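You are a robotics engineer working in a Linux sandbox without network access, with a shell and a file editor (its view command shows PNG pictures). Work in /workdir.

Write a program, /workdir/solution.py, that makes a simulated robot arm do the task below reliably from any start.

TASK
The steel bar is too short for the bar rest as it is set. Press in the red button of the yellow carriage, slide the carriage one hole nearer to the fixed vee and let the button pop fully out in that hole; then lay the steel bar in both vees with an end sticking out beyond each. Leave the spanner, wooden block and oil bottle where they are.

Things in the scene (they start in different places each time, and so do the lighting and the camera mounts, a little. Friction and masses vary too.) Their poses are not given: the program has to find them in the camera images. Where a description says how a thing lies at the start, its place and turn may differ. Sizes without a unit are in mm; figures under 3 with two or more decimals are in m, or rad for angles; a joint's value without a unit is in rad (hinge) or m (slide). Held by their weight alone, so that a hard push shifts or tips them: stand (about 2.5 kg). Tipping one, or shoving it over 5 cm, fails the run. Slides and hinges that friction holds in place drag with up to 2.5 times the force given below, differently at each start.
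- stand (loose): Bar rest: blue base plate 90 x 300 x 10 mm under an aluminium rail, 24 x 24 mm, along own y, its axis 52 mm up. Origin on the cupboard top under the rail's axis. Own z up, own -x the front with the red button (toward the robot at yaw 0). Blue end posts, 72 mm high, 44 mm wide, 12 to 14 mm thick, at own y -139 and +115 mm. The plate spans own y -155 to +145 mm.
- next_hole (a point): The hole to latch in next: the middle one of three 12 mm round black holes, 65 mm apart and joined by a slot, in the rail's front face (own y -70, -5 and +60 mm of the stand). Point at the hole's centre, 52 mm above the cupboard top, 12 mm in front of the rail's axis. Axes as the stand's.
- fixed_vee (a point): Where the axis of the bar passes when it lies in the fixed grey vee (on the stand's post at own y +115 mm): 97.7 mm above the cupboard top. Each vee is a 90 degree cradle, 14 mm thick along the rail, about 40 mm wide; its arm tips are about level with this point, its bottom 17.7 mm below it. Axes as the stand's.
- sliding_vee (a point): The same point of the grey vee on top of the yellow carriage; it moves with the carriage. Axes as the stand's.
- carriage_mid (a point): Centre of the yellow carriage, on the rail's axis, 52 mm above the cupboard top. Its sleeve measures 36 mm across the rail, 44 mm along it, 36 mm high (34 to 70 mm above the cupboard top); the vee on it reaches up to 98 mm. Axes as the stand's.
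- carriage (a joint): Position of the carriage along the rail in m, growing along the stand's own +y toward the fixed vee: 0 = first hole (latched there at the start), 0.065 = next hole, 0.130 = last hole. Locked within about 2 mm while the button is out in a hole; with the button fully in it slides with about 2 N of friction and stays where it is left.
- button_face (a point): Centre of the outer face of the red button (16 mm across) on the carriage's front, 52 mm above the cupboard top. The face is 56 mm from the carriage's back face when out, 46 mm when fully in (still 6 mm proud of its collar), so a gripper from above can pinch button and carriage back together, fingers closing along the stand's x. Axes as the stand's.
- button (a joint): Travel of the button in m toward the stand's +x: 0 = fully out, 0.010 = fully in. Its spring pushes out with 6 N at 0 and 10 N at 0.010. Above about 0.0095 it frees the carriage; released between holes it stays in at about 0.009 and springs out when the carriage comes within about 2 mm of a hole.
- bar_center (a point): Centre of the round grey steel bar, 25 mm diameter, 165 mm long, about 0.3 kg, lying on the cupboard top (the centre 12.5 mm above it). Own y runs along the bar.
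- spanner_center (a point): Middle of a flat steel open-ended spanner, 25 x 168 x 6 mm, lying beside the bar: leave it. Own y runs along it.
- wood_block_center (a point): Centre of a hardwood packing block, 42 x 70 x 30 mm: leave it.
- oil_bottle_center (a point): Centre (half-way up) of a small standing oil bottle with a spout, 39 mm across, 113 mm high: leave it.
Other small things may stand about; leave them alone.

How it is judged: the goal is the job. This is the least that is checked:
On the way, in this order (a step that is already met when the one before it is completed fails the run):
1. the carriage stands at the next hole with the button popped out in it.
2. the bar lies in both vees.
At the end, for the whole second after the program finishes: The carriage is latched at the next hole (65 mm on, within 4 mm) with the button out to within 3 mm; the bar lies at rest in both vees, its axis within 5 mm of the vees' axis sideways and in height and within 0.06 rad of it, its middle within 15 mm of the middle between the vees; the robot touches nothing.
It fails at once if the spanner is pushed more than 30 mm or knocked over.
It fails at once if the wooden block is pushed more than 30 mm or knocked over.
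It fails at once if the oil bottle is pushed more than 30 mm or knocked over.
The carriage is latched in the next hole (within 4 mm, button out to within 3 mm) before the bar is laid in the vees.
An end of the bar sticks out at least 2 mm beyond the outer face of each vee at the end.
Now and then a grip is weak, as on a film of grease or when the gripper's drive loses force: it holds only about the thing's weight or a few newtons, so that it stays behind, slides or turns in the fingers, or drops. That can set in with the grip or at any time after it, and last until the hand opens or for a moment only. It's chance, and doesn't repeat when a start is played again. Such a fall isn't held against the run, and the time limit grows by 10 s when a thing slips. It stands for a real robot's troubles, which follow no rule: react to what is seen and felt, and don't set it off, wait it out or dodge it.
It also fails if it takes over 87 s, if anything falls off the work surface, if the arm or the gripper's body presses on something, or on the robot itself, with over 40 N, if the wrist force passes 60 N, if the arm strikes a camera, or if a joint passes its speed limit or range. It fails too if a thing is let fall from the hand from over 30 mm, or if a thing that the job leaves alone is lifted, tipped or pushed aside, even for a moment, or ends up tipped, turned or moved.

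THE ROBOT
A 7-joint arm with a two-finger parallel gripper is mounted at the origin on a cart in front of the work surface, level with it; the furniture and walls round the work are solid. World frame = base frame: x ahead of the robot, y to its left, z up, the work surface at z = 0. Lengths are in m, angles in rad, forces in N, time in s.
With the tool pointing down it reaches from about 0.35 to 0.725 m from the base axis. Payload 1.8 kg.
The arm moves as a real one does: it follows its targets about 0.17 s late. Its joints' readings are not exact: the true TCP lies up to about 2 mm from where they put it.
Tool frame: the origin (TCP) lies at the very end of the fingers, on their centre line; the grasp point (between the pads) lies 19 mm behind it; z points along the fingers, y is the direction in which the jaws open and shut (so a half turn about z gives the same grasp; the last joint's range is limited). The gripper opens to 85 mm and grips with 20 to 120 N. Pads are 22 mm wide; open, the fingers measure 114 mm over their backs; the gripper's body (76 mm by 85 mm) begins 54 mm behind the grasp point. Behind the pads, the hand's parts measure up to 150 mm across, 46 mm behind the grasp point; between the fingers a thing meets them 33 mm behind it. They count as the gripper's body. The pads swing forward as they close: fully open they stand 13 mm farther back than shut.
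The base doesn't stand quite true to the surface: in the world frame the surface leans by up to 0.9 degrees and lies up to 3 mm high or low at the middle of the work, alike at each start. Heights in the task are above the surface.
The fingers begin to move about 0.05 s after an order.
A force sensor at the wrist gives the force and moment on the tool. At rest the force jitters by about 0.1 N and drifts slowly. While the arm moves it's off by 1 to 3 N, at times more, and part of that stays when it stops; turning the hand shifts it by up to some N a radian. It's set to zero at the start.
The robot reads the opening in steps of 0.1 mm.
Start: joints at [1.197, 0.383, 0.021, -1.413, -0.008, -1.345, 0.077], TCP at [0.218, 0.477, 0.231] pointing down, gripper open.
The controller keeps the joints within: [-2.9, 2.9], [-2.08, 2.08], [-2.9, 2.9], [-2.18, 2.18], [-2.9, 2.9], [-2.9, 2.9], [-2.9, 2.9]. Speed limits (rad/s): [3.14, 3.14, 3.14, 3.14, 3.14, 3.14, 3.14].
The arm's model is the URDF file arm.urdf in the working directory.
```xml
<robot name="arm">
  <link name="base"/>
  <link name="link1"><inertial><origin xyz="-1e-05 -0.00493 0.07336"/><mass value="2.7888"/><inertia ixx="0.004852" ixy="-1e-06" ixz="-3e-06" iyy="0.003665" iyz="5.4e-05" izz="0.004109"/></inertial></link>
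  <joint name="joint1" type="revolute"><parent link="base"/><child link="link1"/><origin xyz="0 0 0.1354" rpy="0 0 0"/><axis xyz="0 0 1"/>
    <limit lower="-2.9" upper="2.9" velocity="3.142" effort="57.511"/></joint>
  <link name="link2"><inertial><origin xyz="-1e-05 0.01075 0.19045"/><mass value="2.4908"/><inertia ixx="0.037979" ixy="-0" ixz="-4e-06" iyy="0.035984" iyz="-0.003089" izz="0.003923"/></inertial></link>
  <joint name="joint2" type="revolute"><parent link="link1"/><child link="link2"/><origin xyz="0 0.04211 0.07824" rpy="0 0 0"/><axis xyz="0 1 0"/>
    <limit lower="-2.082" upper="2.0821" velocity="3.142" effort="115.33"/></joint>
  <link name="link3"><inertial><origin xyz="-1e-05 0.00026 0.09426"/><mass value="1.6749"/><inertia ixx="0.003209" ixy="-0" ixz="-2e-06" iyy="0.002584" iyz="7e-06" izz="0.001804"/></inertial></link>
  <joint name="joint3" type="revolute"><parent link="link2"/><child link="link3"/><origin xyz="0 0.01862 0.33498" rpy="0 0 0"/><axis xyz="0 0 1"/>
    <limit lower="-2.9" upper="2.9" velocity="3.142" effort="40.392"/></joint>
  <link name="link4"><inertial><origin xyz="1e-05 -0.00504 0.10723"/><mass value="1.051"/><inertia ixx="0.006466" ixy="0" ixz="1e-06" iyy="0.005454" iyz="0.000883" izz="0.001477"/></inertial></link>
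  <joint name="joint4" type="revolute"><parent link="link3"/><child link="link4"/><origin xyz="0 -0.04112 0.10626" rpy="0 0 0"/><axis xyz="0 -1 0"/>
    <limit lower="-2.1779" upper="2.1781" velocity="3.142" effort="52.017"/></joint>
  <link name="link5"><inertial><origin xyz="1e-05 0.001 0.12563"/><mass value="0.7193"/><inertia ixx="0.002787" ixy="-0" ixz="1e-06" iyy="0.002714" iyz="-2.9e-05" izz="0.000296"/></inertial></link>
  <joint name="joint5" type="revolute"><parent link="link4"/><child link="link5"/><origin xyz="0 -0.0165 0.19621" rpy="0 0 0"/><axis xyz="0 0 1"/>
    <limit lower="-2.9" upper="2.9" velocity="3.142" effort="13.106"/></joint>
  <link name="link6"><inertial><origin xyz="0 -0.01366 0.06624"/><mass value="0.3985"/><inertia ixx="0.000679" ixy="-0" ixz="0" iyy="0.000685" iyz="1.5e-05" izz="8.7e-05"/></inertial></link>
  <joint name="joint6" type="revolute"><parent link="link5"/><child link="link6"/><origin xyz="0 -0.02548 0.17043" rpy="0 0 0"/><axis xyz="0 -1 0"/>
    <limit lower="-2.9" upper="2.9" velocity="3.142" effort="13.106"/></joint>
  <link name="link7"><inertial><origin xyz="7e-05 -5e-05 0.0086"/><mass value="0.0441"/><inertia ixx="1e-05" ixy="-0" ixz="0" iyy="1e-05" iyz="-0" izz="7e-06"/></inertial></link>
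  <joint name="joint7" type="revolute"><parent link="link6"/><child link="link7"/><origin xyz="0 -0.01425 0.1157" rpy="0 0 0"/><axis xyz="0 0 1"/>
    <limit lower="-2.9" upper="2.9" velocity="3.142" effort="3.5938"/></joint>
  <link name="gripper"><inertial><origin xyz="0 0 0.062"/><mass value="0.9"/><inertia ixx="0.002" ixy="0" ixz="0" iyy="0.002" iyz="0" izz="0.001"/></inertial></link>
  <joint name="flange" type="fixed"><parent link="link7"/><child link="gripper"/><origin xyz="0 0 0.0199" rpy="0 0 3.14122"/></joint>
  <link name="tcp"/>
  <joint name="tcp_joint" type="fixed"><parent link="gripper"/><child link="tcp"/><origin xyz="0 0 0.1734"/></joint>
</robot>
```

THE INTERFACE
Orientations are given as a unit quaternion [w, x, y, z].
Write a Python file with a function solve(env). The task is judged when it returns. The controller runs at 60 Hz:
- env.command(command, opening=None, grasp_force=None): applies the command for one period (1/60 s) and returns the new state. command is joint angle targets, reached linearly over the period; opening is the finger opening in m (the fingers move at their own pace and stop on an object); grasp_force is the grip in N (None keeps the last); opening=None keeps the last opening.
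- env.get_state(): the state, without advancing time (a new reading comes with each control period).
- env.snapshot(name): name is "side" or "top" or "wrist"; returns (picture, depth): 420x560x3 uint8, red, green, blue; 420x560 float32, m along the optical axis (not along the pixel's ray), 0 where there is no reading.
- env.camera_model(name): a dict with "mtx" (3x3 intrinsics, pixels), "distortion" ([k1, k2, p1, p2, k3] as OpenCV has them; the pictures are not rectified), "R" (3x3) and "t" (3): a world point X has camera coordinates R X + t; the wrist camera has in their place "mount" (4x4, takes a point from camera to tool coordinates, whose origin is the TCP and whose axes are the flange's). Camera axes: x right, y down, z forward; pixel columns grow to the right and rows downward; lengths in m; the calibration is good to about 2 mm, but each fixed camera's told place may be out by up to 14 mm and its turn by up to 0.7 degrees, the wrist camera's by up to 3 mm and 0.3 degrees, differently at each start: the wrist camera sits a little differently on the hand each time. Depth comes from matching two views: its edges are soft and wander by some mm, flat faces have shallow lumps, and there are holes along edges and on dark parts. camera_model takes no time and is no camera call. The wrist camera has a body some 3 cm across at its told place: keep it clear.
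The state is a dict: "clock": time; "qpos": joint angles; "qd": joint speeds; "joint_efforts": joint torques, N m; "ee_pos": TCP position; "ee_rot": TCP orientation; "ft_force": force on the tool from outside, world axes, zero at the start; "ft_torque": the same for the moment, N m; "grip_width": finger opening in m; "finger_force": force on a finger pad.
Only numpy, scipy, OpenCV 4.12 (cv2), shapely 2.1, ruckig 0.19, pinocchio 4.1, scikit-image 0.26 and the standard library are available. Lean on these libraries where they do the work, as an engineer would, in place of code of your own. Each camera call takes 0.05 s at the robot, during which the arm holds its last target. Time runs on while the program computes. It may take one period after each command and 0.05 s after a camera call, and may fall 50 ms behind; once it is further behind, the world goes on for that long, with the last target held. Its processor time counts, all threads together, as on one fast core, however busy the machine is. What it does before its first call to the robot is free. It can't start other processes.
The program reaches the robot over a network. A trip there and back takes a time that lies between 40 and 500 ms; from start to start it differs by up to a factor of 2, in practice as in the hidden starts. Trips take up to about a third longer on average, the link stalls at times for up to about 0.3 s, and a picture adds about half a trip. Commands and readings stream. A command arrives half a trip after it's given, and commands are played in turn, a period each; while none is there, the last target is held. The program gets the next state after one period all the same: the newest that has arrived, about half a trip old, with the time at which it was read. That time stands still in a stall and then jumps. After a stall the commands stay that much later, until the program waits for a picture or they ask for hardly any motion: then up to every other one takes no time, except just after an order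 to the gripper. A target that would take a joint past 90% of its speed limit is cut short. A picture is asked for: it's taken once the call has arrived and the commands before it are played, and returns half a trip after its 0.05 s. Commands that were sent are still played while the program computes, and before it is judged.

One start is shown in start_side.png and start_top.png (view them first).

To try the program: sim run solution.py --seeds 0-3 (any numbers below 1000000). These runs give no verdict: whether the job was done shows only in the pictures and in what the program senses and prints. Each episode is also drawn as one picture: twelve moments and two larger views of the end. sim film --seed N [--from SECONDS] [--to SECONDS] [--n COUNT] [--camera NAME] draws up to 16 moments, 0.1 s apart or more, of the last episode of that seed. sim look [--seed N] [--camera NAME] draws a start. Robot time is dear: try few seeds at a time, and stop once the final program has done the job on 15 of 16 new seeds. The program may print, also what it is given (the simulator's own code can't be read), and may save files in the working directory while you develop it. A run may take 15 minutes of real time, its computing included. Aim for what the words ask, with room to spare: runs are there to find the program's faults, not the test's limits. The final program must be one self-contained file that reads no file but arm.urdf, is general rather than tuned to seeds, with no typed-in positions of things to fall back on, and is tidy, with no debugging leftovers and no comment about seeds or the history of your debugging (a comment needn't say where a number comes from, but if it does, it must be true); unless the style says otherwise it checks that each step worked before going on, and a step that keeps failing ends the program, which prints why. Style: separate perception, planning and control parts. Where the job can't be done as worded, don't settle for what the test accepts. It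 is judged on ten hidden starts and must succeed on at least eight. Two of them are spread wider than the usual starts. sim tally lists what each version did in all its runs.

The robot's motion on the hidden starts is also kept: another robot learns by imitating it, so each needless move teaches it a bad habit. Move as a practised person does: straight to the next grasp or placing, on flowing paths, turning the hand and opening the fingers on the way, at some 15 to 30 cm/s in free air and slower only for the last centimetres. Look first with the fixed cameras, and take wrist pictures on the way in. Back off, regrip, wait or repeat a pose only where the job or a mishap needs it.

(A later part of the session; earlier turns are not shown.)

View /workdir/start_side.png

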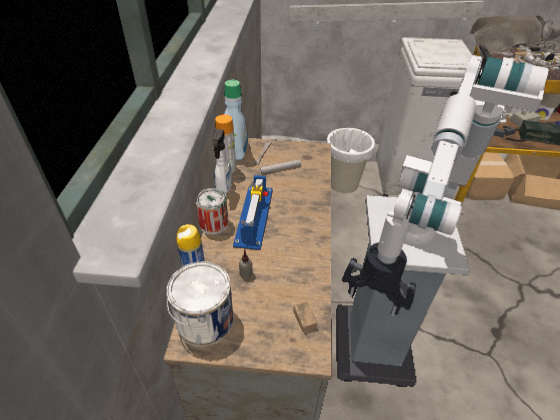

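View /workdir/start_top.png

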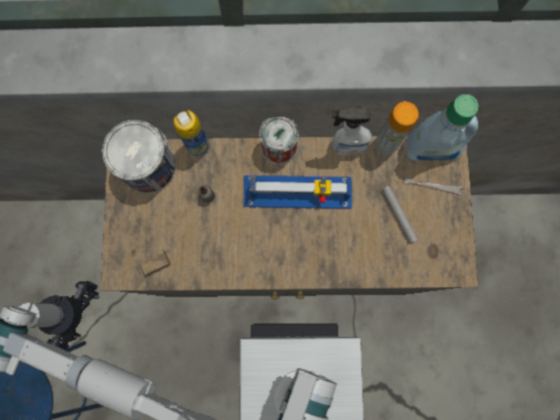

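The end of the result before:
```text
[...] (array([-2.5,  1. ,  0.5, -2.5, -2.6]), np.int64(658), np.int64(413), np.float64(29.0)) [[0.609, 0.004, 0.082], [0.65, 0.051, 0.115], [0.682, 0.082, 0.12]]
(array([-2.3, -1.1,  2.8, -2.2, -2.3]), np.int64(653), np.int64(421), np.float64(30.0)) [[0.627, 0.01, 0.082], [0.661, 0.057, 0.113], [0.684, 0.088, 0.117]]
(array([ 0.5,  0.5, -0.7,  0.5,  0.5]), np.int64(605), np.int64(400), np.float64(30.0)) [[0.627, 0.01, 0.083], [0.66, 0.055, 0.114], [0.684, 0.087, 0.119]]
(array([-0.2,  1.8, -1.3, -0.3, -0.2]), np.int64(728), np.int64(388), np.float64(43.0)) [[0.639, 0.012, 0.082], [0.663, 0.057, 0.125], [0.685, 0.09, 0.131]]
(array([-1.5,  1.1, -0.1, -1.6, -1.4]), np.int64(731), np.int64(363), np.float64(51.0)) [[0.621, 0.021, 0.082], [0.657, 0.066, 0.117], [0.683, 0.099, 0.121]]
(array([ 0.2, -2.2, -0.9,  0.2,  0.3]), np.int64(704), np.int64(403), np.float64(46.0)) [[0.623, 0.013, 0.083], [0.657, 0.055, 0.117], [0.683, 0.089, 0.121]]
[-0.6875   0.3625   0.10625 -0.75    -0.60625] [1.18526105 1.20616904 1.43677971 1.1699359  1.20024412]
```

```bash
cd /workdir; cat > solution.py <<'E'
"""Set the bar rest's carriage one hole on, then lay the steel bar in both vees.

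Parts: geometry helpers, perception (pictures to poses), planning (poses to
clear paths), control (paths to joint targets) and the job that strings them
together. Lengths are in m, angles in rad, forces in N, times in s.
"""
import itertools
from dataclasses import dataclass

import cv2
import numpy as np
import pinocchio as pin
import ruckig
from scipy.interpolate import BSpline
from scipy.optimize import least_squares
from scipy.spatial.transform import Rotation

# The stand, in its own frame.
PLATE_HALF_WIDTH, PLATE_ENDS, PLATE_TOP = 0.045, (-0.155, 0.145), 0.010
RAIL_HEIGHT = 0.052
FIRST_HOLE, NEXT_HOLE = -0.070, -0.005
FIXED_VEE, VEE_HEIGHT, VEE_THICKNESS = 0.115, 0.0977, 0.014
CARRIAGE_BACK, BUTTON_OUT, BUTTON_IN = 0.018, -0.038, -0.028

BAR_RADIUS, BAR_LENGTH = 0.0125, 0.165

PERIOD = 1 / 60
UP = np.array([0.0, 0.0, 1.0])


class JobFailed(Exception):
    """A step cannot be done; the message says why."""


# ------------------------------------------------------------------ geometry

def unit(vector):
    return vector / np.linalg.norm(vector)


def frame(origin, y_axis, z_axis):
    """The frame with this z axis and its y axis as near to y_axis as can be."""
    z = unit(z_axis)
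    x = unit(np.cross(y_axis, z))
    return pin.SE3(np.column_stack([x, np.cross(z, x), z]), np.asarray(origin, float))


def to_world(pose, points):
    return np.asarray(points) @ pose.rotation.T + pose.translation


def to_local(pose, points):
    return (np.asarray(points) - pose.translation) @ pose.rotation


def shifted(pose, offset):
    return pin.SE3(pose.rotation, pose.translation + offset)


def turned(pose, rotation_vector):
    """The pose turned about its own origin; the vector is in world axes."""
    return pin.SE3(pin.exp3(np.asarray(rotation_vector, float)) @ pose.rotation, pose.translation)


def swing(start, end):
    """Rotation vector of the shortest turn from one unit vector to another."""
    axis = np.cross(start, end)
    sine = np.linalg.norm(axis)
    return axis * np.arctan2(sine, start @ end) / max(sine, 1e-12)


def box_distance(points, box):
    """Signed distance from points to a box given as (low corner, high corner)."""
    excess = np.maximum(np.subtract(box[0], points), np.subtract(points, box[1]))
    return np.linalg.norm(np.maximum(excess, 0), axis=-1) + np.minimum(excess.max(axis=-1), 0)


def thinned(points, cell):
    """One point for each occupied cell of a cubic grid."""
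    keys = np.floor(points / cell).astype(np.int64) @ [1, 1 << 20, 1 << 40]
    return points[np.unique(keys, return_index=True)[1]]


def pad_setback(opening):
    """How far behind the TCP the fingertips stand; they swing on a link."""
    return 0.0572 - np.sqrt(0.0575 ** 2 - (opening / 2 - 0.0057) ** 2)


def tool_pose(state):
    rotation = Rotation.from_quat(state["ee_rot"], scalar_first=True).as_matrix()
    return pin.SE3(rotation, np.array(state["ee_pos"], float))


@dataclass
class Stand:
    pose: pin.SE3
    carriage: float = FIRST_HOLE    # own y of the carriage's middle
    button: float = 0.0             # how far the button is pressed in

    def point(self, x, y, z):
        return to_world(self.pose, [x, y, z])

    def axis(self, index):
        return self.pose.rotation[:, index].copy()

    def boxes(self):
        """Rail, end post, fixed vee and carriage, each taken down to the table."""
        return [((-0.012, -0.139, 0), (0.012, FIXED_VEE, 0.064)),
                ((-0.022, -0.146, 0), (0.022, -0.132, 0.072)),
                ((-0.022, FIXED_VEE - 0.007, 0), (0.022, FIXED_VEE + 0.007, VEE_HEIGHT)),
                ((-0.020, self.carriage - 0.007, 0), (0.020, self.carriage + 0.007, VEE_HEIGHT)),
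                ((-0.022, self.carriage - 0.022, 0), (0.018, self.carriage + 0.022, 0.070)),
                ((BUTTON_OUT, self.carriage - 0.008, 0), (0, self.carriage + 0.008, 0.060))]

    def covers(self, points, margin):
        local = to_local(self.pose, points)
        return np.any([box_distance(local, box) < margin for box in self.boxes()], axis=0)

    def solid_points(self):
        grids = [np.stack(np.meshgrid(*[np.linspace(a, b, 2 + int((b - a) / 0.010))
                                        for a, b in zip(*box)]), -1).reshape(-1, 3)
                 for box in self.boxes()]
        return to_world(self.pose, np.vstack(grids))

    def latched(self):
        return abs(self.carriage - NEXT_HOLE) < 0.004 and self.button < 0.003

    def seat(self):
        """How the bar lies when it is centred in both vees."""
        return Bar(self.point(0, (self.carriage + FIXED_VEE) / 2, VEE_HEIGHT), self.axis(1))


@dataclass
class Bar:
    centre: np.ndarray
    axis: np.ndarray

    def moved(self, transform):
        return Bar(to_world(transform, self.centre), transform.rotation @ self.axis)

    def coordinates(self, points):
        """Distance of points along the axis and from it."""
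        offset = points - self.centre
        along = offset @ self.axis
        return along, np.linalg.norm(offset - along[..., None] * self.axis, axis=-1)

    def distance(self, points):
        along, radial = self.coordinates(points)
        return np.maximum(abs(along) - BAR_LENGTH / 2, radial - BAR_RADIUS)


# ---------------------------------------------------------------- perception

def pixel_rays(model, shape=(420, 560)):
    """Each pixel's ray in camera axes, scaled to a depth of 1."""
    pixels = np.dstack(np.indices(shape, np.float32)[::-1]).reshape(-1, 1, 2)
    flat = cv2.undistortPoints(pixels, model["mtx"], model["distortion"])
    return np.dstack([flat.reshape(*shape, 2), np.ones(shape, np.float32)])


def grown(mask, size):
    return cv2.dilate(mask.astype(np.uint8), np.ones((size, size), np.uint8)) > 0


def shrunk(mask, size):
    return ~grown(~mask, size)


def blobs(mask, least_area):
    """The mask's connected pieces, largest first."""
    _, labels, stats, _ = cv2.connectedComponentsWithStats(mask.astype(np.uint8))
    areas = stats[1:, cv2.CC_STAT_AREA]
    return [labels == 1 + i for i in np.argsort(-areas) if areas[i] >= least_area]


class View:
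    """A picture with a world point, a colour and a height above the table for each pixel."""

    def __init__(self, picture, depth, rays, camera):
        depth = cv2.medianBlur(depth, 3)
        self.eye = camera.translation.astype(np.float32)
        self.rays = cv2.transform(rays, camera.rotation.astype(np.float32))
        self.points = self.rays * depth[..., None] + self.eye
        self.valid = depth > 0
        self.depth = depth
        self.smooth = cv2.morphologyEx(depth, cv2.MORPH_GRADIENT, np.ones((3, 3))) < 0.03 * depth
        self.hue, self.saturation, self.value = cv2.split(cv2.cvtColor(picture, cv2.COLOR_RGB2HSV))
        self.table = self._fit_table()
        normal = self.table.rotation[:, 2]
        self.height = self.points @ normal.astype(np.float32) - np.float32(self.table.translation @ normal)

    def _fit_table(self):
        """A frame on the work surface, which lies within some cm of z = 0."""
        points = self.points[::4, ::4][self.valid[::4, ::4]].astype(float)
        points = points[(abs(points[:, 2]) < 0.04) & (np.hypot(*points[:, :2].T) > 0.3)]
        if len(points) < 200:
            raise JobFailed("the work surface is not in view")
        design = np.column_stack([points[:, :2], np.ones(len(points))])
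        plane = np.array([0, 0, np.median(points[:, 2])])
        for _ in range(6):
            error = abs(design @ plane - points[:, 2])
            near = error < 2.5 * np.median(error)
            plane = np.linalg.lstsq(design[near], points[near, 2], rcond=None)[0]
        return frame(plane[2] * UP, [0, 1, 0], np.array([-plane[0], -plane[1], 1]))

    def coloured(self, hue, spread, least_saturation):
        difference = abs((self.hue.astype(np.int16) - hue + 90) % 180 - 90)
        return (difference <= spread) & (self.saturation >= least_saturation) & (self.value > 25)

    def blue(self):
        return self.coloured(108, 12, 90)

    def red(self):
        return self.coloured(0, 8, 140)

    def yellow(self):
        return self.coloured(25, 9, 160)

    def grey(self):
        return (self.saturation < 60) & (self.value > 45)

    def at_height(self, mask, height):
        """Where the masked pixels' rays meet the plane this high above the table."""
        normal = self.table.rotation[:, 2]
        rays = self.rays[mask].astype(float)
        reach = (height + (self.table.translation - self.eye) @ normal) / (rays @ normal)
        return self.eye + rays * reach[:, None]


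def mount_correction(picture, depth, rays, mount, opening):
    """The shift of the wrist camera that puts the pads it sees where they really are."""
    half_pad = 0.011
    rays, depth = rays @ mount.rotation.T.astype(np.float32), depth[..., None]
    x, y, z = np.moveaxis(rays * depth + mount.translation.astype(np.float32), -1, 0)
    tip = -pad_setback(opening)
    beside_pads = (depth[..., 0] > 0) & (z < tip - 0.008) & (z > tip - 0.030)

    face = beside_pads & (abs(y - opening / 2) < 0.007) & (abs(x) < 0.006)
    if face.sum() < 50:
        return np.zeros(3)
    dy = np.median(y[face]) - opening / 2

    flanks = beside_pads & (abs(abs(y - dy) - opening / 2 - 0.0045) < 0.0015) & (abs(x - half_pad) < 0.007)
    if flanks.sum() < 50:
        return np.zeros(3)
    dx = np.median(x[flanks]) - half_pad

    # The tip is where the dark pad face ends, in the plane of that face.
    facing = rays[..., 1] > 0.1
    reach = (opening / 2 + dy - mount.translation[1]) / rays[facing][:, 1]
    hits = rays[facing] * reach[:, None] + mount.translation
    brightness = picture.max(axis=2)
    strip = (abs(hits[:, 0] - dx) < 0.006) & (abs(hits[:, 2] - tip) < 0.012)
    dark = brightness[facing][strip] < np.median(brightness[face]) + 25
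    order = np.argsort(hits[strip, 2])
    dz = hits[strip, 2][order][np.cumsum(np.where(dark[order], 1, -1)).argmax()] - tip

    error = np.array([dx, dy, dz])
    return -np.where(abs(error) < 0.005, error, 0)


def find_stand(view):
    """The stand, roughly, from a view of the whole table."""
    low = view.valid & (view.height > -0.01) & (view.height < 0.11)
    blue = view.blue() & low
    for blob in blobs(grown(blue, 5), 300):
        outline = to_local(view.table, view.at_height(blob & blue, PLATE_TOP))[:, :2]
        centre, sides, angle = cv2.minAreaRect(outline.astype(np.float32))
        if not (0.26 < max(sides) < 0.35 and 0.07 < min(sides) < 0.13):
            continue
        angle = np.radians(angle + 90 * (sides[1] > sides[0]))
        along = view.table.rotation @ [np.cos(angle), np.sin(angle), 0]
        centre = to_world(view.table, [*centre, 0])
        yellow = view.points[view.yellow() & low & (view.height > 0.03) & grown(blob, 9)]
        if len(yellow) < 10:
            continue
        if (np.median(yellow, axis=0) - centre) @ along > 0:
            along = -along
        return Stand(frame(centre - np.mean(PLATE_ENDS) * along, along, view.table.rotation[:, 2]))
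    raise JobFailed("the bar rest is not to be seen")


def fit_plate(view, guess):
    """The stand's pose from the outline of its plate in a close view, or None."""
    normal = view.table.rotation[:, 2]
    origin = to_world(view.table, to_local(view.table, guess.translation) * [1, 1, 0])
    pose = frame(origin, guess.rotation[:, 1], normal)
    blue = view.blue()
    flat = shrunk(view.valid & (abs(view.height - PLATE_TOP / 2) < 0.012), 3)
    cross = cv2.getStructuringElement(cv2.MORPH_CROSS, (3, 3))
    rim = cv2.morphologyEx(blue.astype(np.uint8), cv2.MORPH_GRADIENT, cross) > 0
    points = view.at_height(rim & flat, PLATE_TOP)

    x, y, _ = to_local(pose, points).T
    sides = (abs(x) < PLATE_HALF_WIDTH + 0.04) & (abs(y) < 0.105)
    x, y = x[sides], y[sides]
    if len(x) < 150 or np.ptp(x) < 1.6 * PLATE_HALF_WIDTH:
        return None
    line = [np.mean(np.percentile(x, [5, 95])), 0.0]
    for scale in (0.004, 0.001):
        fit = least_squares(lambda p: abs(x - p[0] - p[1] * y) - PLATE_HALF_WIDTH, line,
                            loss="cauchy", f_scale=scale, x_scale=[0.001, 0.01], xtol=1e-4)
        line = fit.x
    if np.median(abs(fit.fun)) > 0.0015:
        return None
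    pose = frame(to_world(pose, [line[0], 0, 0]), pose.rotation @ [line[1], 1, 0], normal)

    x, y, _ = to_local(pose, points).T
    shifts = []
    for end in PLATE_ENDS:
        outward = (y - end)[(abs(x) < PLATE_HALF_WIDTH - 0.003) & (abs(y - end) < 0.04)] * np.sign(end)
        if len(outward) >= 20:
            edge = outward[outward > np.percentile(outward, 95) - 0.002]
            shifts.extend(edge * np.sign(end))
    if len(shifts) < 15:
        return None
    return shifted(pose, np.median(shifts) * pose.rotation[:, 1])


def measure_stand(view, guess):
    """The stand with its carriage and button from a close view, or None."""
    pose = fit_plate(view, guess.pose)
    if pose is None:
        return None
    red = view.red()
    x, y, _ = to_local(pose, view.at_height(red, RAIL_HEIGHT)).T
    red[red] = (abs(x - BUTTON_IN) < 0.018) & (abs(y) < 0.11)
    found = blobs(red, 40)
    if not found:
        return None
    x, y, _ = to_local(pose, view.at_height(found[0], RAIL_HEIGHT)).T
    low, high = np.percentile(y, [1, 99])
    if not 0.013 < high - low < 0.024:
        return None
    return Stand(pose, (low + high) / 2, np.percentile(x, 1) - BUTTON_OUT)


def principal_line(points):
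    centre = points.mean(axis=0)
    return Bar(centre, np.linalg.eigh(np.cov(points.T))[1][:, -1])


def find_bar(view, stand):
    """The bar, roughly, from a view of the whole table, or None."""
    mask = view.valid & view.grey() & (view.height > 0.012) & (view.height < 0.125)
    points = view.points[mask]
    mask[mask] = ~stand.covers(points, 0.008) & (abs(np.hypot(*points[:, :2].T) - 0.55) < 0.3)
    best, least_misfit = None, 2.0
    for blob in blobs(grown(shrunk(mask, 3), 3), 120):
        points = view.points[blob].astype(float)
        line = principal_line(points)
        along, radial = line.coordinates(points)
        ends = np.percentile(along, [0.5, 99.5])
        misfit = abs(np.ptp(ends) - BAR_LENGTH) / 0.03 + np.percentile(radial, 90) / 0.015
        if misfit < least_misfit:
            centre = line.centre + ends.mean() * line.axis - 0.006 * UP
            best, least_misfit = Bar(centre, line.axis), misfit
    return best


def fit_cylinder(points, eye):
    """The axis of a cylinder of the bar's radius through points seen from eye, or None."""
    points = points[::1 + len(points) // 500].astype(float)
    line = principal_line(points)
    sight = line.centre - eye
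    start = frame(line.centre, sight, line.axis)

    def axis(p):
        return Bar(to_world(start, [p[0], p[1], 0]), start.rotation @ unit(np.array([p[2], p[3], 1])))

    fit = least_squares(lambda p: axis(p).coordinates(points)[1] - BAR_RADIUS, [0, 0.8 * BAR_RADIUS, 0, 0],
                        loss="cauchy", f_scale=0.001, x_scale=[0.001, 0.001, 0.01, 0.01], xtol=1e-3)
    return axis(fit.x) if np.percentile(abs(fit.fun), 70) < 0.0015 else None


def bar_extent(view, mask, line):
    """The span along the line of the masked points that lie on the bar's surface."""
    along, radial = line.coordinates(view.points[mask])
    return np.percentile(along[abs(radial - BAR_RADIUS) < 0.002], [0.2, 99.8])


def measure_bar(view, stand):
    """The free-lying bar from a close view that shows nearly all its length, or None."""
    mask = view.valid & view.grey() & (view.height > 0.009) & (view.height < 0.125)
    mask[mask] = ~stand.covers(view.points[mask], 0.003)
    for blob in blobs(grown(shrunk(mask & view.smooth, 3), 3), 600)[:5]:
        line = fit_cylinder(view.points[shrunk(blob, 3)], view.eye)
        if line is None:
            continue
        ends = bar_extent(view, mask, line)
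        if abs(np.ptp(ends) - BAR_LENGTH) < 0.015:
            return Bar(line.centre + ends.mean() * line.axis, line.axis)
    return None


def measure_held_bar(view, hand, stand):
    """The bar between the fingers, placed by the end that is under the camera, or None."""
    mask = view.valid & view.grey() & (view.height > 0.03)
    x, y, z = to_local(hand, view.points[mask]).T
    mask[mask] = (abs(y) < BAR_RADIUS - 0.001) & (abs(x) < 0.13) & (z > -0.045 - np.maximum(x - 0.04, 0))
    mask[mask] = ~stand.covers(view.points[mask], 0.004)
    for blob in blobs(shrunk(mask & view.smooth, 3), 600)[:3]:
        line = fit_cylinder(view.points[blob], view.eye)
        if line is None or line.coordinates(hand.translation)[1] > 0.03:
            continue
        line.axis *= np.sign(line.axis @ hand.rotation[:, 0])
        end = bar_extent(view, mask, line)[1]
        return Bar(line.centre + (end - BAR_LENGTH / 2) * line.axis, line.axis)
    return None


def raised_points(view, least_height, cell):
    """A thinned cloud of what stands above the table."""
    mask = view.valid & view.smooth & (view.height > least_height)
    return thinned(view.points[mask].astype(float), cell)


# ------------------------------------------------------------------ planning

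class Arm:
    """Kinematics. Joint 3 stays put, which leaves one solution for a pose."""

    MOVING = [0, 1, 3, 4, 5, 6]

    def __init__(self):
        self.model = pin.buildModelFromUrdf("arm.urdf")
        self.data = self.model.createData()
        self.tcp = self.model.getFrameId("tcp")

    def forward(self, q):
        pin.framesForwardKinematics(self.model, self.data, q)
        return self.data.oMf[self.tcp].copy()

    def joint_frames(self, q):
        pin.forwardKinematics(self.model, self.data, q)
        return [placement.copy() for placement in self.data.oMi]

    def inverse(self, pose, seed):
        """Joint angles for the pose, or None if it is out of reach."""
        q = seed.copy()
        for _ in range(30):
            now = self.forward(q)
            error = np.concatenate([pose.translation - now.translation, pin.log3(pose.rotation @ now.rotation.T)])
            if abs(error).max() < 2e-5:
                q[6] = (q[6] + np.pi) % (2 * np.pi) - np.pi
                inside = np.all(abs(q) < self.model.upperPositionLimit - 0.02)
                return q if inside and q[3] < -0.25 else None
            jacobian = pin.computeFrameJacobian(self.model, self.data, q, self.tcp, pin.LOCAL_WORLD_ALIGNED)
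            step = np.linalg.solve(jacobian[:, self.MOVING], error)
            q[self.MOVING] += step * min(1, 0.5 / abs(step).max())
        return None


class Path:
    """A smooth curve of hand poses from the first pose to the last, drawn toward those between."""

    TURN_RADIUS = 0.16    # the length of path that a radian of turning counts as

    def __init__(self, poses):
        control = np.array([self._encode(pose) for pose in poses])
        degree = min(2, len(control) - 1)
        knots = np.r_[np.zeros(degree), np.linspace(0, 1, len(control) - degree + 1), np.ones(degree)]
        self.samples = BSpline(knots, control, degree)(np.linspace(0, 1, 400))
        steps = np.diff(self.samples, axis=0) * np.repeat([1, self.TURN_RADIUS], 3)
        self.distances = np.r_[0, np.cumsum(np.linalg.norm(steps, axis=1))]
        self.length = self.distances[-1]

    @staticmethod
    def _encode(pose):
        """Position, tilt and heading; the heading is wound so as to keep joint 7 in range."""
        tilt = swing(-UP, pose.rotation[:, 2])
        x_axis = pin.exp3(-tilt) @ pose.rotation[:, 0]
        bearing = np.arctan2(pose.translation[1], pose.translation[0])
        heading = bearing + (np.arctan2(x_axis[1], x_axis[0]) - bearing + np.pi) % (2 * np.pi) - np.pi
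        return np.r_[pose.translation, tilt[:2], heading]

    @classmethod
    def turn(cls, start, end):
        return abs(cls._encode(end)[5] - cls._encode(start)[5])

    def poses(self, distances):
        rows = np.column_stack([np.interp(distances, self.distances, column) for column in self.samples.T])
        down = np.diag([1.0, -1.0, -1.0])
        return [pin.SE3(pin.exp3(np.array([*row[3:5], 0])) @ pin.exp3(row[5] * UP) @ down, row[:3])
                for row in rows]


class Planner:
    """Chooses hand poses and paths that are in reach and clear of what the cameras saw."""

    LOOK_HEIGHT = 0.135          # TCP above the table for wrist pictures
    PINCH_HEIGHT = 0.0485        # the pads reach the button's middle; the vee stays short of the knuckles
    PINCH_OPENING = 0.067
    TIP_HEIGHT = 0.004           # fingertips above the table when they grip the bar
    BAR_OPENINGS = (0.052, 0.038)
    MARGIN = 0.020
    WRIST_BOX = ((-0.032, -0.046, -0.033), (0.032, 0.075, 0.033))    # about joint 6

    def __init__(self, arm, camera_place, home):
        self.arm = arm
        self.camera_place = camera_place
        self.home = home
        self.scene = np.zeros((0, 3))

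    def hand_boxes(self, opening):
        """Two fingers, knuckles, body, forearm link and camera, in tool axes."""
        inner, tip = opening / 2, -pad_setback(opening)
        knuckles = max(inner + 0.033, 0.069)
        return [((-0.011, inner, -0.055), (0.011, inner + 0.0145, tip)),
                ((-0.011, -inner - 0.0145, -0.055), (0.011, -inner, tip)),
                ((-0.020, -knuckles, -0.120), (0.020, knuckles, -0.050)),
                ((-0.038, -0.043, -0.175), (0.038, 0.043, -0.073)),
                ((-0.028, -0.028, -0.310), (0.028, 0.028, -0.175)),
                (self.camera_place - 0.02, self.camera_place + 0.02)]

    def map_scene(self, view, q, stand, bar):
        """Keep what the overhead view shows, less the robot, the stand and the bar."""
        points = raised_points(view, 0.015, 0.010)
        points = points[(abs(np.hypot(*points[:, :2].T) - 0.6) < 0.3) & (points[:, 0] > 0.25) & (points[:, 2] < 0.7)]
        joints = [pose.translation for pose in self.arm.joint_frames(q)[4:]] + [self.arm.forward(q).translation]
        keep = ~stand.covers(points, 0.02) & (bar.distance(points) > 0.015)
        for start, end in itertools.pairwise(joints):
            for centre in np.linspace(start, end, 5):
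                keep &= np.linalg.norm(points - centre, axis=1) > 0.13
        self.scene = points[keep]

    def clearance(self, pose, opening, obstacles, held=None):
        """Least distance from hand, wrist and held bar to the obstacles; -inf if out of reach."""
        q = self.arm.inverse(pose, self.home)
        if q is None:
            return -np.inf
        near = obstacles[np.linalg.norm(obstacles[:, :2] - pose.translation[:2], axis=1) < 0.19]
        if len(near) == 0:
            return 0.1
        local = to_local(pose, near)
        gaps = [box_distance(local, box).min() for box in self.hand_boxes(opening)]
        gaps.append(box_distance(to_local(self.arm.joint_frames(q)[6], near), self.WRIST_BOX).min())
        if held is not None:
            gaps.append(held.distance(local).min())
        return min(gaps)

    @staticmethod
    def first_clear(options, clearance, wanted, what):
        """The first option with the wanted clearance, or else the clearest one."""
        best, widest = None, -np.inf
        for option in options:
            gap = clearance(option)
            if gap >= wanted:
                return option
            if gap > widest + 0.001:
                best, widest = option, gap
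        if widest < -0.006:
            raise JobFailed(f"there is no room or reach for {what}")
        return best

    @staticmethod
    def half_turns(point, along, up, current):
        """The two hand poses that close across a direction, the nearer turn first."""
        poses = [frame(point, sign * np.cross(along, up), -up) for sign in (1, -1)]
        return sorted(poses, key=lambda pose: Path.turn(current, pose))

    def hover(self, poses, opening, held=None):
        """One of the poses, with the wrist leant back toward the base if it needs the room."""
        def leant(pose, angle):
            return turned(pose, [0, -angle, 0])

        options = [leant(pose, angle) for angles in ((0, 0.05, 0.10), (0.16, 0.24, -0.1))
                   for pose in poses for angle in angles]
        return self.first_clear(options, lambda pose: self.clearance(pose, opening, self.scene, held),
                                self.MARGIN, "the hand above its target")

    def route(self, start, goal, opening, stand, held=None, lift=0.0):
        """The flattest arc from start to goal that is clear; it begins with a straight lift."""
        obstacles = np.vstack([self.scene, stand.solid_points()])
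        end_gaps = [self.clearance(pose, opening, obstacles, held) for pose in (start, goal)]
        straight = Path([start, goal])

        def arc(extra_lift, rise, pull_back):
            poses = [start]
            if lift + extra_lift > 0:
                poses += [shifted(start, share * (lift + extra_lift) * UP) for share in (0.3, 1)]
            middle = straight.poses([0.65 * straight.length])[0]
            top = max(middle.translation[2], goal.translation[2]) + rise * min(1, straight.length / 0.1)
            return Path(poses + [shifted(middle, [-pull_back, 0, top - middle.translation[2]]), goal])

        def spare(path):
            distances = np.linspace(0, path.length, 3 + int(path.length / 0.035))[1:-1]
            return min(self.clearance(pose, opening, obstacles, held)
                       - min(self.MARGIN, end_gaps[0] + 0.1 * s, end_gaps[1] + 0.1 * (path.length - s))
                       for s, pose in zip(distances, path.poses(distances)))

        shapes = [(0, 0.015, 0), (0, 0.015, 0.04), (0.05, 0.03, 0), (0.05, 0.03, 0.05),
                  (0, 0.015, -0.04), (0.09, 0.08, 0.03), (0.09, 0.08, 0.10)]
        return self.first_clear((arc(*shape) for shape in shapes), spare, -0.004, "a way to the next place")

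    @staticmethod
    def descent(start, goal, straight, via=None):
        """Line up over the goal while sinking, then come straight down for the last stretch."""
        via = goal if via is None else via
        back = -goal.rotation[:, 2]
        height = max((start.translation - goal.translation) @ back, straight)
        spread = (height - straight) / 2
        lower = max(straight - spread, 0.3 * straight)
        return Path([start, shifted(via, (straight + spread) * back), shifted(via, lower * back),
                     shifted(via, 0.2 * lower * back), goal])

    def carriage_look(self, stand, current):
        point = stand.point((CARRIAGE_BACK + BUTTON_OUT) / 2, stand.carriage, self.LOOK_HEIGHT)
        return self.hover(self.half_turns(point, stand.axis(1), stand.axis(2), current), self.PINCH_OPENING)

    def pinch(self, stand, current):
        """Hand poses that straddle carriage and button, and that hold the button in."""
        faces = (BUTTON_OUT + 0.002, BUTTON_IN)
        points = [stand.point((CARRIAGE_BACK + face) / 2, stand.carriage, self.PINCH_HEIGHT) for face in faces]
        return [self.half_turns(point, stand.axis(1), stand.axis(2), current)[0] for point in points]

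    def bar_grasp(self, bar, table, stand, current, nearby=None):
        """Hand pose and opening for the bar: its middle, from straight above, if there is room."""
        obstacles = [self.scene, stand.solid_points()]
        if nearby is not None:
            obstacles.append(nearby[bar.distance(nearby) > 0.006])
        obstacles = np.vstack(obstacles)
        obstacles = obstacles[np.linalg.norm(obstacles[:, :2] - bar.centre[:2], axis=1) < 0.25]
        normal = table.rotation[:, 2]
        across = unit(np.cross(bar.axis, normal))
        up = np.cross(across, bar.axis)

        def grasp(side, offset, pitch, roll, opening):
            pose = self.half_turns(bar.centre + offset * bar.axis, bar.axis, up, current)[side]
            pose = turned(pose, pitch * across + roll * bar.axis)
            pose = shifted(pose, (BAR_RADIUS - self.TIP_HEIGHT) * pose.rotation[:, 2])
            corners = [[x, y, 0] for x in (-0.011, 0.011) for y in (-0.020, 0.020)]
            lowest = to_local(table, to_world(pose, corners))[:, 2].min()
            return shifted(pose, -max(self.TIP_HEIGHT - 0.001 - lowest, 0) * pose.rotation[:, 2]), opening

        def awkwardness(choice):
            side, offset, pitch, roll, opening = choice
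            return side + abs(offset) / 0.015 + abs(pitch) / 0.1 + abs(roll) / 0.08 + 0.8 * (opening < 0.05)

        choices = sorted(itertools.product((0, 1), (0, -0.015, 0.015, -0.03, 0.03), (0, -0.25, 0.25),
                                           (0, -0.18, 0.18), self.BAR_OPENINGS), key=awkwardness)
        return self.first_clear((grasp(*choice) for choice in choices[:90]),
                                lambda option: self.clearance(*option, obstacles), 0.007, "a grip on the bar")

    def bar_look(self, bar, grasp):
        point = np.array([*bar.centre[:2], bar.centre[2] + self.LOOK_HEIGHT - 0.03])
        along = grasp.rotation[:, 0] * [1, 1, 0]
        return self.hover([frame(point, np.cross(along, UP), -UP)], self.BAR_OPENINGS[0])

    def placings(self, stand, held, current):
        """Hand poses that seat the held bar. The vees level any pitch the hand does not take out."""
        seat = stand.seat()
        along = held.axis * np.sign(held.axis[0])
        poses = []
        for pose in self.half_turns(seat.centre, seat.axis, stand.axis(2), current):
            turn = swing(pose.rotation @ along, pose.rotation[:, 0])
            pose = turned(pose, turn * min(1, 0.27 / max(np.linalg.norm(turn), 1e-9)))
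            poses.append(shifted(pose, -pose.rotation @ held.centre))
        return poses


# ------------------------------------------------------------------- control

class Robot:
    """Streams joint targets, works the gripper and takes pictures."""

    CRUISE, ACCELERATION, JERK = 0.29, 1.0, 7.0
    CREEP = 0.05
    JOINT_SPEED = 2.2
    LEAD = 0.07      # targets run this far ahead, to take out part of the servo's lag
    SETTLE = 0.17

    def __init__(self, env, arm):
        self.env, self.arm = env, arm
        models = {name: env.camera_model(name) for name in ("top", "wrist")}
        self.rays = {name: pixel_rays(model) for name, model in models.items()}
        self.overhead = pin.SE3(np.array(models["top"]["R"]), np.array(models["top"]["t"])).inverse()
        self.mount = pin.SE3(np.array(models["wrist"]["mount"]))
        self.mount_checked = False
        self.state = env.get_state()
        self.q = np.array(self.state["qpos"], float)
        self.opening, self.grip_force = None, None

    @property
    def pose(self):
        return self.arm.forward(self.q)

    @property
    def width(self):
        return self.state["grip_width"]

    def _send(self, q):
        self.state = self.env.command(q, opening=self.opening, grasp_force=self.grip_force)

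    def hold(self, duration):
        for _ in range(round(duration / PERIOD)):
            self._send(self.q)

    def _progress(self, length, speed, creep):
        """Distance along a path at each period; the last `creep` of it is taken slowly."""
        legs = [(length, speed, 0.0)]
        if creep > 0:
            slow = (length, self.CREEP, 0.0)
            legs = [(length - creep, speed, self.CREEP), slow] if length > creep + 0.01 else [slow]
        generator, request = ruckig.Ruckig(1), ruckig.InputParameter(1)
        request.max_acceleration, request.max_jerk = [self.ACCELERATION], [self.JERK]
        distances, time = [0.0], PERIOD
        for end, limit, end_speed in legs:
            request.target_position, request.target_velocity = [end], [end_speed]
            request.max_velocity = [limit]
            leg = ruckig.Trajectory(1)
            generator.calculate(request, leg)
            while time < leg.duration:
                distances.append(leg.at_time(time)[0][0])
                time += PERIOD
            time -= leg.duration
            request.current_position, request.current_velocity = [end], [end_speed]
        return distances + [length]

    def _joint_track(self, path, speed, creep):
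        track = [self.q]
        for pose in path.poses(self._progress(path.length, speed, creep)[1:]):
            q = self.arm.inverse(pose, track[-1])
            if q is None:
                raise JobFailed("a path leaves the arm's reach")
            track.append(q)
        return np.array(track)

    def follow(self, path, speed=CRUISE, creep=0.0, force_limit=20.0, abort=None):
        """Run along a path. Returns None, or why it stopped early: "contact" or "abort"."""
        if path.length < 1e-4:
            return None
        track = self._joint_track(path, speed, creep)
        excess = abs(np.diff(track, axis=0)).max() / PERIOD / self.JOINT_SPEED
        if excess > 1:
            track = self._joint_track(path, speed / excess, creep)
        rates = np.gradient(track, PERIOD, axis=0)
        rates[-1] = 0
        tare = np.array(self.state["ft_force"])
        limit = self.arm.model.upperPositionLimit - 0.01
        for index in range(1, len(track)):
            self.q = track[index]
            self._send(np.clip(self.q + self.LEAD * rates[index], -limit, limit))
            if np.linalg.norm(self.state["ft_force"] - tare) > force_limit:
                self._back_to(np.array(self.state["qpos"]))
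                return "contact"
            if abort is not None and abort():
                self._brake(track[index:])
                return "abort"
        return None

    def _back_to(self, q):
        """Withdraw the targets that have run on past where the arm was stopped."""
        steps = max(4, int(abs(q - self.q).max() / (self.JOINT_SPEED * PERIOD)) + 1)
        for self.q in np.linspace(self.q, q, steps + 1)[1:]:
            self._send(self.q)

    def _brake(self, track):
        for place in np.cumsum(np.linspace(1, 0, 14)):
            self.q = np.array([np.interp(place, np.arange(len(track)), joint) for joint in track.T])
            self._send(self.q)

    def _wait_for(self, done, timeout):
        for _ in range(round(timeout / PERIOD)):
            self._send(self.q)
            if done():
                return True
        return False

    def close(self, force):
        """Close the fingers until they come to rest; returns the width they stop at."""
        before, history = self.width, []
        self.opening, self.grip_force = 0.0, force

        def at_rest():
            history.append((self.state["clock"], self.width))
            older = [width for clock, width in history if clock <= self.state["clock"] - 0.06]
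            return self.width < before - 0.003 and bool(older) and abs(older[-1] - self.width) < 0.0003

        self._wait_for(at_rest, 2.0)
        return self.width

    def release(self, opening, clear):
        """Open the fingers; returns as soon as they are `clear` wide."""
        self.opening = opening
        if not self._wait_for(lambda: self.width >= clear, 2.5):
            raise JobFailed("the fingers do not open")

    def look_down(self):
        picture, depth = self.env.snapshot("top")
        return View(picture, depth, self.rays["top"], self.overhead)

    def look_close(self):
        """A wrist view, and the hand's pose when it was taken."""
        self.hold(self.SETTLE)
        picture, depth = self.env.snapshot("wrist")
        self.state = self.env.get_state()
        if not self.mount_checked:
            self.mount = shifted(self.mount, mount_correction(picture, depth, self.rays["wrist"],
                                                              self.mount, self.width))
            self.mount_checked = True
        hand = tool_pose(self.state)
        view = View(picture, depth, self.rays["wrist"], hand * self.mount)
        return view, hand


# ------------------------------------------------------------------- the job

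class Job:
    TRIES = 5
    PINCH_FORCE, BAR_FORCE = 40.0, 50.0
    PINCHED_WIDTH = CARRIAGE_BACK - BUTTON_IN
    SLIDE_SPEED = 0.09
    PLACE_HOVER = 0.045

    def __init__(self, env):
        arm = Arm()
        self.robot = Robot(env, arm)
        self.planner = Planner(arm, self.robot.mount.translation.copy(), self.robot.q.copy())
        self.stand = self.bar = self.table = None

    def run(self):
        self.survey()
        self.set_carriage()
        self.lay_bar()

    def note(self, text):
        print(f"{self.robot.state['clock']:5.1f} s  {text}")

    def survey(self):
        view = self.robot.look_down()
        self.table = view.table
        self.stand = find_stand(view)
        self.bar = find_bar(view, self.stand)
        if self.bar is None:
            raise JobFailed("the bar is not to be seen")
        self.planner.map_scene(view, self.robot.q, self.stand, self.bar)

    def register(self, stand):
        """Correct the overhead camera, and all it saw, by the wrist camera's view of the stand."""
        rough = self.stand.pose
        tilted = turned(rough, swing(self.stand.axis(2), stand.axis(2)))
        correction = pin.SE3(tilted.rotation, stand.pose.translation) * rough.inverse()
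        self.robot.overhead = correction * self.robot.overhead
        self.planner.scene = to_world(correction, self.planner.scene)
        self.table = correction * self.table
        self.bar = self.bar.moved(correction)

    def travel(self, goal, opening, lift=0.0):
        """Move the empty hand, setting the fingers on the way."""
        robot = self.robot
        path = self.planner.route(robot.pose, goal, opening, self.stand, lift=lift)
        robot.opening = opening
        if robot.follow(path):
            raise JobFailed("the hand ran into something")

    def rise(self, height):
        """Draw the open hand straight up until the TCP is this high above the table."""
        robot = self.robot
        start = robot.pose
        climb = max(height - to_local(self.table, start.translation)[2], 0.0)
        above = shifted(start, -climb * start.rotation[:, 2])
        goal = self.planner.hover([above], robot.opening)
        if robot.follow(Path([start, shifted(start, -0.6 * climb * start.rotation[:, 2]), above, goal])):
            raise JobFailed("the hand is caught on something")

    # The carriage

    def inspect_stand(self):
        """Measure the stand from here; if part of it is hidden, from a little to either side."""
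        for step in (0, -0.045, 0.090):
            if step:
                goal = shifted(self.robot.pose, step * self.stand.axis(1))
                self.travel(self.planner.hover([goal], self.robot.opening), self.robot.opening)
            stand = measure_stand(self.robot.look_close()[0], self.stand)
            if stand is not None:
                self.note(f"carriage {1000 * (stand.carriage - FIRST_HOLE):.1f} mm along, "
                          f"button {1000 * stand.button:.1f} mm in")
                return stand
        raise JobFailed("the wrist camera cannot make out the stand and its button")

    def set_carriage(self):
        self.travel(self.planner.carriage_look(self.stand, self.robot.pose), Planner.PINCH_OPENING)
        stand = self.inspect_stand()
        self.register(stand)
        self.stand = stand
        for _ in range(self.TRIES):
            self.slide_carriage()
            self.robot.release(Planner.PINCH_OPENING, self.PINCHED_WIDTH + 0.012)
            self.rise(Planner.LOOK_HEIGHT)
            self.stand = self.inspect_stand()
            if self.stand.latched():
                return
        raise JobFailed("the carriage does not latch in the next hole")

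    def slide_carriage(self):
        """Pinch the button in and slide to the hole; stops as soon as anything feels wrong."""
        robot = self.robot
        straddle, pinch = self.planner.pinch(self.stand, robot.pose)
        path = self.planner.descent(robot.pose, pinch, 0.052, via=straddle)
        if robot.follow(path, speed=0.2, creep=0.015, force_limit=14.0):
            self.note("the hand met something on its way down to the carriage")
            return
        if not self.press_button():
            return
        goal = shifted(pinch, (NEXT_HOLE - self.stand.carriage) * self.stand.axis(1))
        stopped = robot.follow(Path([pinch, goal]), speed=self.SLIDE_SPEED, force_limit=14.0,
                               abort=lambda: abs(robot.width - self.PINCHED_WIDTH) > 0.003)
        if stopped:
            self.note("the carriage sticks" if stopped == "contact" else "the grip on the carriage slipped")
        robot.hold(robot.SETTLE)

    def press_button(self):
        for attempt in range(2):
            if attempt:
                self.robot.release(Planner.PINCH_OPENING, CARRIAGE_BACK - BUTTON_OUT + 0.006)
            width = self.robot.close(self.PINCH_FORCE)
            if abs(width - self.PINCHED_WIDTH) < 0.0012:
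                return True
            self.note(f"the button is not fully in: the fingers stopped at {1000 * width:.1f} mm")
        return False

    # The bar

    def lay_bar(self):
        view = None
        for _ in range(self.TRIES):
            if view is None:
                view = self.approach_bar()
            if view is not None and self.pick_bar(view):
                self.place_bar()
            view = self.let_go_and_look()
            if view is not None and self.bar_is_seated():
                self.note("the bar lies in both vees")
                return
        raise JobFailed("the bar could not be laid in the vees")

    def sight_bar(self):
        """Measure the bar from here; returns the view, or None if it does not show the bar."""
        view = self.robot.look_close()[0]
        bar = measure_bar(view, self.stand)
        if bar is None:
            return None
        self.bar, self.table = bar, view.table
        return view

    def approach_bar(self):
        grasp, opening = self.planner.bar_grasp(self.bar, self.table, self.stand, self.robot.pose)
        self.travel(self.planner.bar_look(self.bar, grasp), Planner.BAR_OPENINGS[0])
        return self.sight_bar()

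    def bar_lost(self):
        return self.robot.width < 2 * BAR_RADIUS - 0.005

    def pick_bar(self, view):
        robot = self.robot
        nearby = raised_points(view, 0.004, 0.004)
        nearby = nearby[to_local(robot.pose, nearby)[:, 2] > 0.02]
        grasp, opening = self.planner.bar_grasp(self.bar, self.table, self.stand, robot.pose, nearby)
        if np.linalg.norm((grasp.translation - robot.pose.translation)[:2]) > 0.05 or Path.turn(robot.pose, grasp) > 0.5:
            self.travel(self.planner.bar_look(self.bar, grasp), opening)
        robot.opening = opening
        if robot.follow(self.planner.descent(robot.pose, grasp, 0.045), speed=0.22, creep=0.012, force_limit=14.0):
            self.note("the hand met something on its way down to the bar")
            return False
        width = robot.close(self.BAR_FORCE)
        if abs(width - 2 * BAR_RADIUS) > 0.003:
            self.note(f"the bar is not in the fingers: they stopped at {1000 * width:.1f} mm")
            return False
        return True

    def place_bar(self):
        """Carry the bar over the vees, see how it sits in the fingers, and set it down."""
        robot, planner = self.robot, self.planner
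        held = self.bar.moved(robot.pose.inverse())
        hovers = [shifted(pose, self.PLACE_HOVER * UP) for pose in planner.placings(self.stand, held, robot.pose)]
        hover = planner.hover(hovers, robot.width, held)
        lift = np.clip(hover.translation[2] - robot.pose.translation[2], 0.0, 0.09)
        stopped = robot.follow(planner.route(robot.pose, hover, robot.width, self.stand, held, lift),
                               abort=self.bar_lost)
        if stopped == "contact":
            raise JobFailed("the bar ran into something while it was carried")
        if not stopped:
            view, hand = robot.look_close()
        if stopped or self.bar_lost():
            self.note("the bar slipped out of the fingers")
            return
        seen = measure_held_bar(view, hand, self.stand)
        if seen is not None:
            held = seen.moved(hand.inverse())
        else:
            self.note("no clear view of the held bar; going by how it was picked up")
        goal = shifted(planner.placings(self.stand, held, robot.pose)[0], 0.0005 * UP)
        robot.follow(planner.descent(robot.pose, goal, 0.02), speed=0.15, creep=0.012, force_limit=12.0,
                     abort=self.bar_lost)
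        robot.hold(robot.SETTLE / 2)
        self.bar = self.stand.seat()

    def let_go_and_look(self):
        """Open, draw back and find the bar; returns the close view if that shows it."""
        robot = self.robot
        robot.release(max(robot.opening, Planner.BAR_OPENINGS[0]), 2 * BAR_RADIUS + 0.006)
        self.rise(max(Planner.LOOK_HEIGHT, to_local(self.table, self.bar.centre)[2] + 0.07))
        view = self.sight_bar()
        if view is None:
            self.search_bar()
        return view

    def search_bar(self):
        """Find the bar with the overhead camera, swinging the arm aside if it hides it."""
        bar = find_bar(self.robot.look_down(), self.stand)
        if bar is None:
            self.travel(self.planner.arm.forward(self.planner.home), Planner.BAR_OPENINGS[0])
            bar = find_bar(self.robot.look_down(), self.stand)
        if bar is None:
            raise JobFailed("the bar is lost from sight")
        self.bar = bar

    def bar_is_seated(self):
        seat = self.stand.seat()
        across, along, above = (self.bar.centre - seat.centre) @ self.stand.pose.rotation
        skew = np.linalg.norm(np.cross(self.bar.axis, seat.axis))
        overhang = (BAR_LENGTH - (FIXED_VEE - self.stand.carriage) - VEE_THICKNESS) / 2 - abs(along)
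        self.note(f"bar from its seat: {1000 * across:.1f} mm across, {1000 * along:.1f} mm along, "
                  f"{1000 * above:.1f} mm up, {skew:.3f} rad")
        return max(abs(across), abs(above)) < 0.004 and skew < 0.04 and overhang > 0.006


def solve(env):
    try:
        Job(env).run()
    except JobFailed as failure:
        print(f"Stopped: {failure}.")
E
cat > dev/t_top.py <<'E'
import sys,pickle,glob,time;sys.path.insert(0,'.')
from solution import *
class Env:
    def __init__(s,d):s.d=d
    def camera_model(s,n):return s.d[n+'_m']
    def get_state(s):return s.d['s']
    def snapshot(s,n):return s.d[n]
for i,f in enumerate(sorted(glob.glob('data/start_*'))):
    d=pickle.load(open(f,'rb'));t0=time.process_time();j=Job(Env(d));t1=time.process_time()
    try:
        j.survey();t2=time.process_time();p=j.planner;r=j.robot
        look=p.carriage_look(j.stand,r.pose);path=p.route(r.pose,look,.067,j.stand);tr=r._joint_track(path,.29,0);t3=time.process_time()
        g,o=p.bar_grasp(j.bar,j.table,j.stand,look);bl=p.bar_look(j.bar,g);pa=p.route(look,bl,o,j.stand);t4=time.process_time()
        held=j.bar.moved(g.inverse());j.stand.carriage=NEXT_HOLE
        hv=p.hover([shifted(x,.045*UP) for x in p.placings(j.stand,held,g)],.025,held);pc=p.route(g,hv,.025,j.stand,held,.09);t5=time.process_time()
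        print(i,j.stand.pose.translation.round(3),j.bar.centre.round(3),j.bar.axis.round(2),len(p.scene),'look',Path._encode(look)[3:].round(2),round(p.clearance(look,.067,p.scene),3),len(tr),'g',Path._encode(g)[3:].round(2),o,held.centre.round(3),round(p.clearance(g,o,p.scene),3),Path._encode(bl)[4].round(2),Path._encode(hv)[3:].round(2),pc.samples[:,2].max().round(3),np.diff([t0,t1,t2,t3,t4,t5]).round(2))
    except JobFailed as e:print(i,e)
E
OMP_NUM_THREADS=1 OPENBLAS_NUM_THREADS=1 python3 dev/t_top.py
```

```text
0 [0.507 0.044 0.003] [ 0.351 -0.36   0.011] [-0.45 -0.89 -0.02] 6721 look [ 0.01 -0.01  1.51] 0.106 148 g [ 0.02 -0.02  1.11] 0.052 [ 0.     0.    -0.009] 0.1 -0.0 [ 0.01 -0.01  1.51] 0.143 [0.08 0.1  0.03 0.01 0.02]
1 [0.526 0.208 0.016] [ 0.536 -0.333  0.023] [-0.46 -0.89 -0.03] 6556 look [ 0.01 -0.02  1.7 ] 0.07 126 g [ 0.02 -0.02  1.09] 0.052 [-0.     0.    -0.008] 0.031 -0.0 [ 0.01 -0.02  1.7 ] 0.155 [0.03 0.09 0.02 0.02 0.03]
2 [ 0.503  0.089 -0.007] [ 0.445 -0.079  0.004] [-0.46  0.89  0.02] 6482 look [ 0.02 -0.01  1.89] 0.067 146 g [ 0.02 -0.01  2.05] 0.052 [-0.     0.    -0.009] 0.184 -0.0 [ 0.02 -0.01  1.89] 0.133 [0.03 0.05 0.04 0.02 0.02]
3 [0.532 0.025 0.004] [ 0.448 -0.276  0.018] [-0.44  0.9   0.02] 6424 look [-0.   -0.01  1.64] 0.063 156 g [0.02 0.   2.02] 0.052 [ 0.     0.    -0.008] 0.15 -0.0 [-0.   -0.01  1.64] 0.144 [0.03 0.04 0.03 0.02 0.02]
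4 [ 0.533  0.043 -0.013] [ 0.502 -0.409 -0.002] [-0.82  0.58 -0.02] 7047 look [ 0.01 -0.01  1.73] 0.046 155 g [-0.   -0.02 -0.61] 0.052 [-0.     0.    -0.009] 0.033 -0.0 [ 0.01 -0.01 -1.41] 0.127 [0.03 0.05 0.03 0.05 0.03]
5 [0.52  0.159 0.003] [ 0.459 -0.388  0.016] [-0.75  0.66 -0.01] 6478 look [-0.   -0.02  1.49] 0.083 130 g [ 0.   -0.02 -0.72] 0.052 [ 0.    -0.    -0.008] 0.077 -0.0 [-0.   -0.02 -1.65] 0.142 [0.03 0.04 0.02 0.02 0.03]
6 [ 0.528  0.065 -0.009] [ 0.445 -0.22   0.001] [-0.84  0.55  0.01] 7350 look [ 0.01 -0.01  1.41] 0.085 146 g [ 0.02  0.   -0.58] 0.052 [ 0.    -0.    -0.008] 0.177 -0.0 [ 0.01 -0.01 -1.73] 0.13 [0.03 0.04 0.03 0.02 0.02]
7 [ 0.486  0.173 -0.002] [ 0.41  -0.223  0.006] [-0.44 -0.9  -0.04] 6462 look [ 0.01 -0.03  1.38] 0.125 122 g [ 0.02 -0.03  1.12] 0.052 [-0.     0.    -0.008] 0.1 -0.0 [ 0.01 -0.03  1.38] 0.138 [0.03 0.04 0.02 0.01 0.02]
8 [0.44  0.129 0.004] [ 0.432 -0.24   0.018] [-0.43  0.9   0.01] 6708 look [ 0.01 -0.01  1.77] 0.122 130 g [ 0.01 -0.01  2.01] 0.052 [-0.     0.    -0.008] 0.189 -0.0 [ 0.01 -0.01  1.77] 0.144 [0.03 0.04 0.03 0.02 0.02]
9 [0.562 0.166 0.001] [ 0.484 -0.129  0.012] [-1.    0.06 -0.01] 6860 look [ 0.01 -0.02  1.6 ] 0.05 136 g [ 0.01 -0.01 -0.06] 0.052 [ 0.     0.    -0.008] 0.09 -0.0 [ 0.01 -0.02 -1.54] 0.141 [0.03 0.04 0.02 0.02 0.03]
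10 [0.458 0.14  0.001] [ 0.405 -0.139  0.014] [-0.48 -0.88 -0.02] 7394 look [ 0.   -0.01  1.24] 0.137 123 g [ 0.02 -0.01  1.07] 0.052 [ 0.    -0.    -0.008] 0.1 -0.0 [ 0.   -0.01  1.24] 0.141 [0.03 0.04 0.02 0.01 0.02]
11 [ 0.523  0.012 -0.003] [ 0.43  -0.274  0.006] [-0.71 -0.71 -0.02] 6739 look [ 0.02 -0.01  1.32] 0.093 154 g [ 0.02 -0.01  0.79] 0.052 [-0.     0.    -0.009] 0.184 -0.0 [ 0.02 -0.01  1.32] 0.138 [0.03 0.04 0.03 0.01 0.02]
12 [0.516 0.134 0.001] [ 0.411 -0.415  0.005] [-0.99 -0.11 -0.02] 6940 look [ 0.01 -0.02  1.34] 0.097 132 g [ 0.01 -0.01  0.11] 0.052 [ 0.     0.    -0.008] 0.114 -0.0 [ 0.01 -0.02  1.34] 0.14 [0.03 0.04 0.02 0.02 0.02]
13 [0.55  0.102 0.01 ] [ 0.431 -0.268  0.018] [-0.63  0.78 -0.03] 6422 look [ 0.01 -0.02  1.55] 0.063 143 g [-0.01 -0.04  2.25] 0.052 [ 0.    -0.    -0.008] 0.214 -0.0 [ 0.01 -0.02  1.55] 0.149 [0.03 0.04 0.03 0.02 0.02]
14 [ 0.511  0.021 -0.001] [ 0.526 -0.223  0.01 ] [-0.93 -0.36 -0.01] 7151 look [ 0.01 -0.02  1.84] 0.071 157 g [ 0.   -0.01  0.36] 0.052 [ 0.    -0.    -0.008] 0.053 -0.0 [ 0.01 -0.02  1.84] 0.138 [0.03 0.04 0.03 0.02 0.03]
15 [0.5   0.084 0.002] [ 0.449 -0.251  0.011] [-0.98 -0.22 -0.  ] 6709 look [ 0.01 -0.01  1.25] 0.117 137 g [ 0.01 -0.    0.22] 0.052 [-0.     0.    -0.008] 0.179 -0.0 [ 0.01 -0.01  1.25] 0.142 [0.03 0.04 0.02 0.02 0.02]
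```

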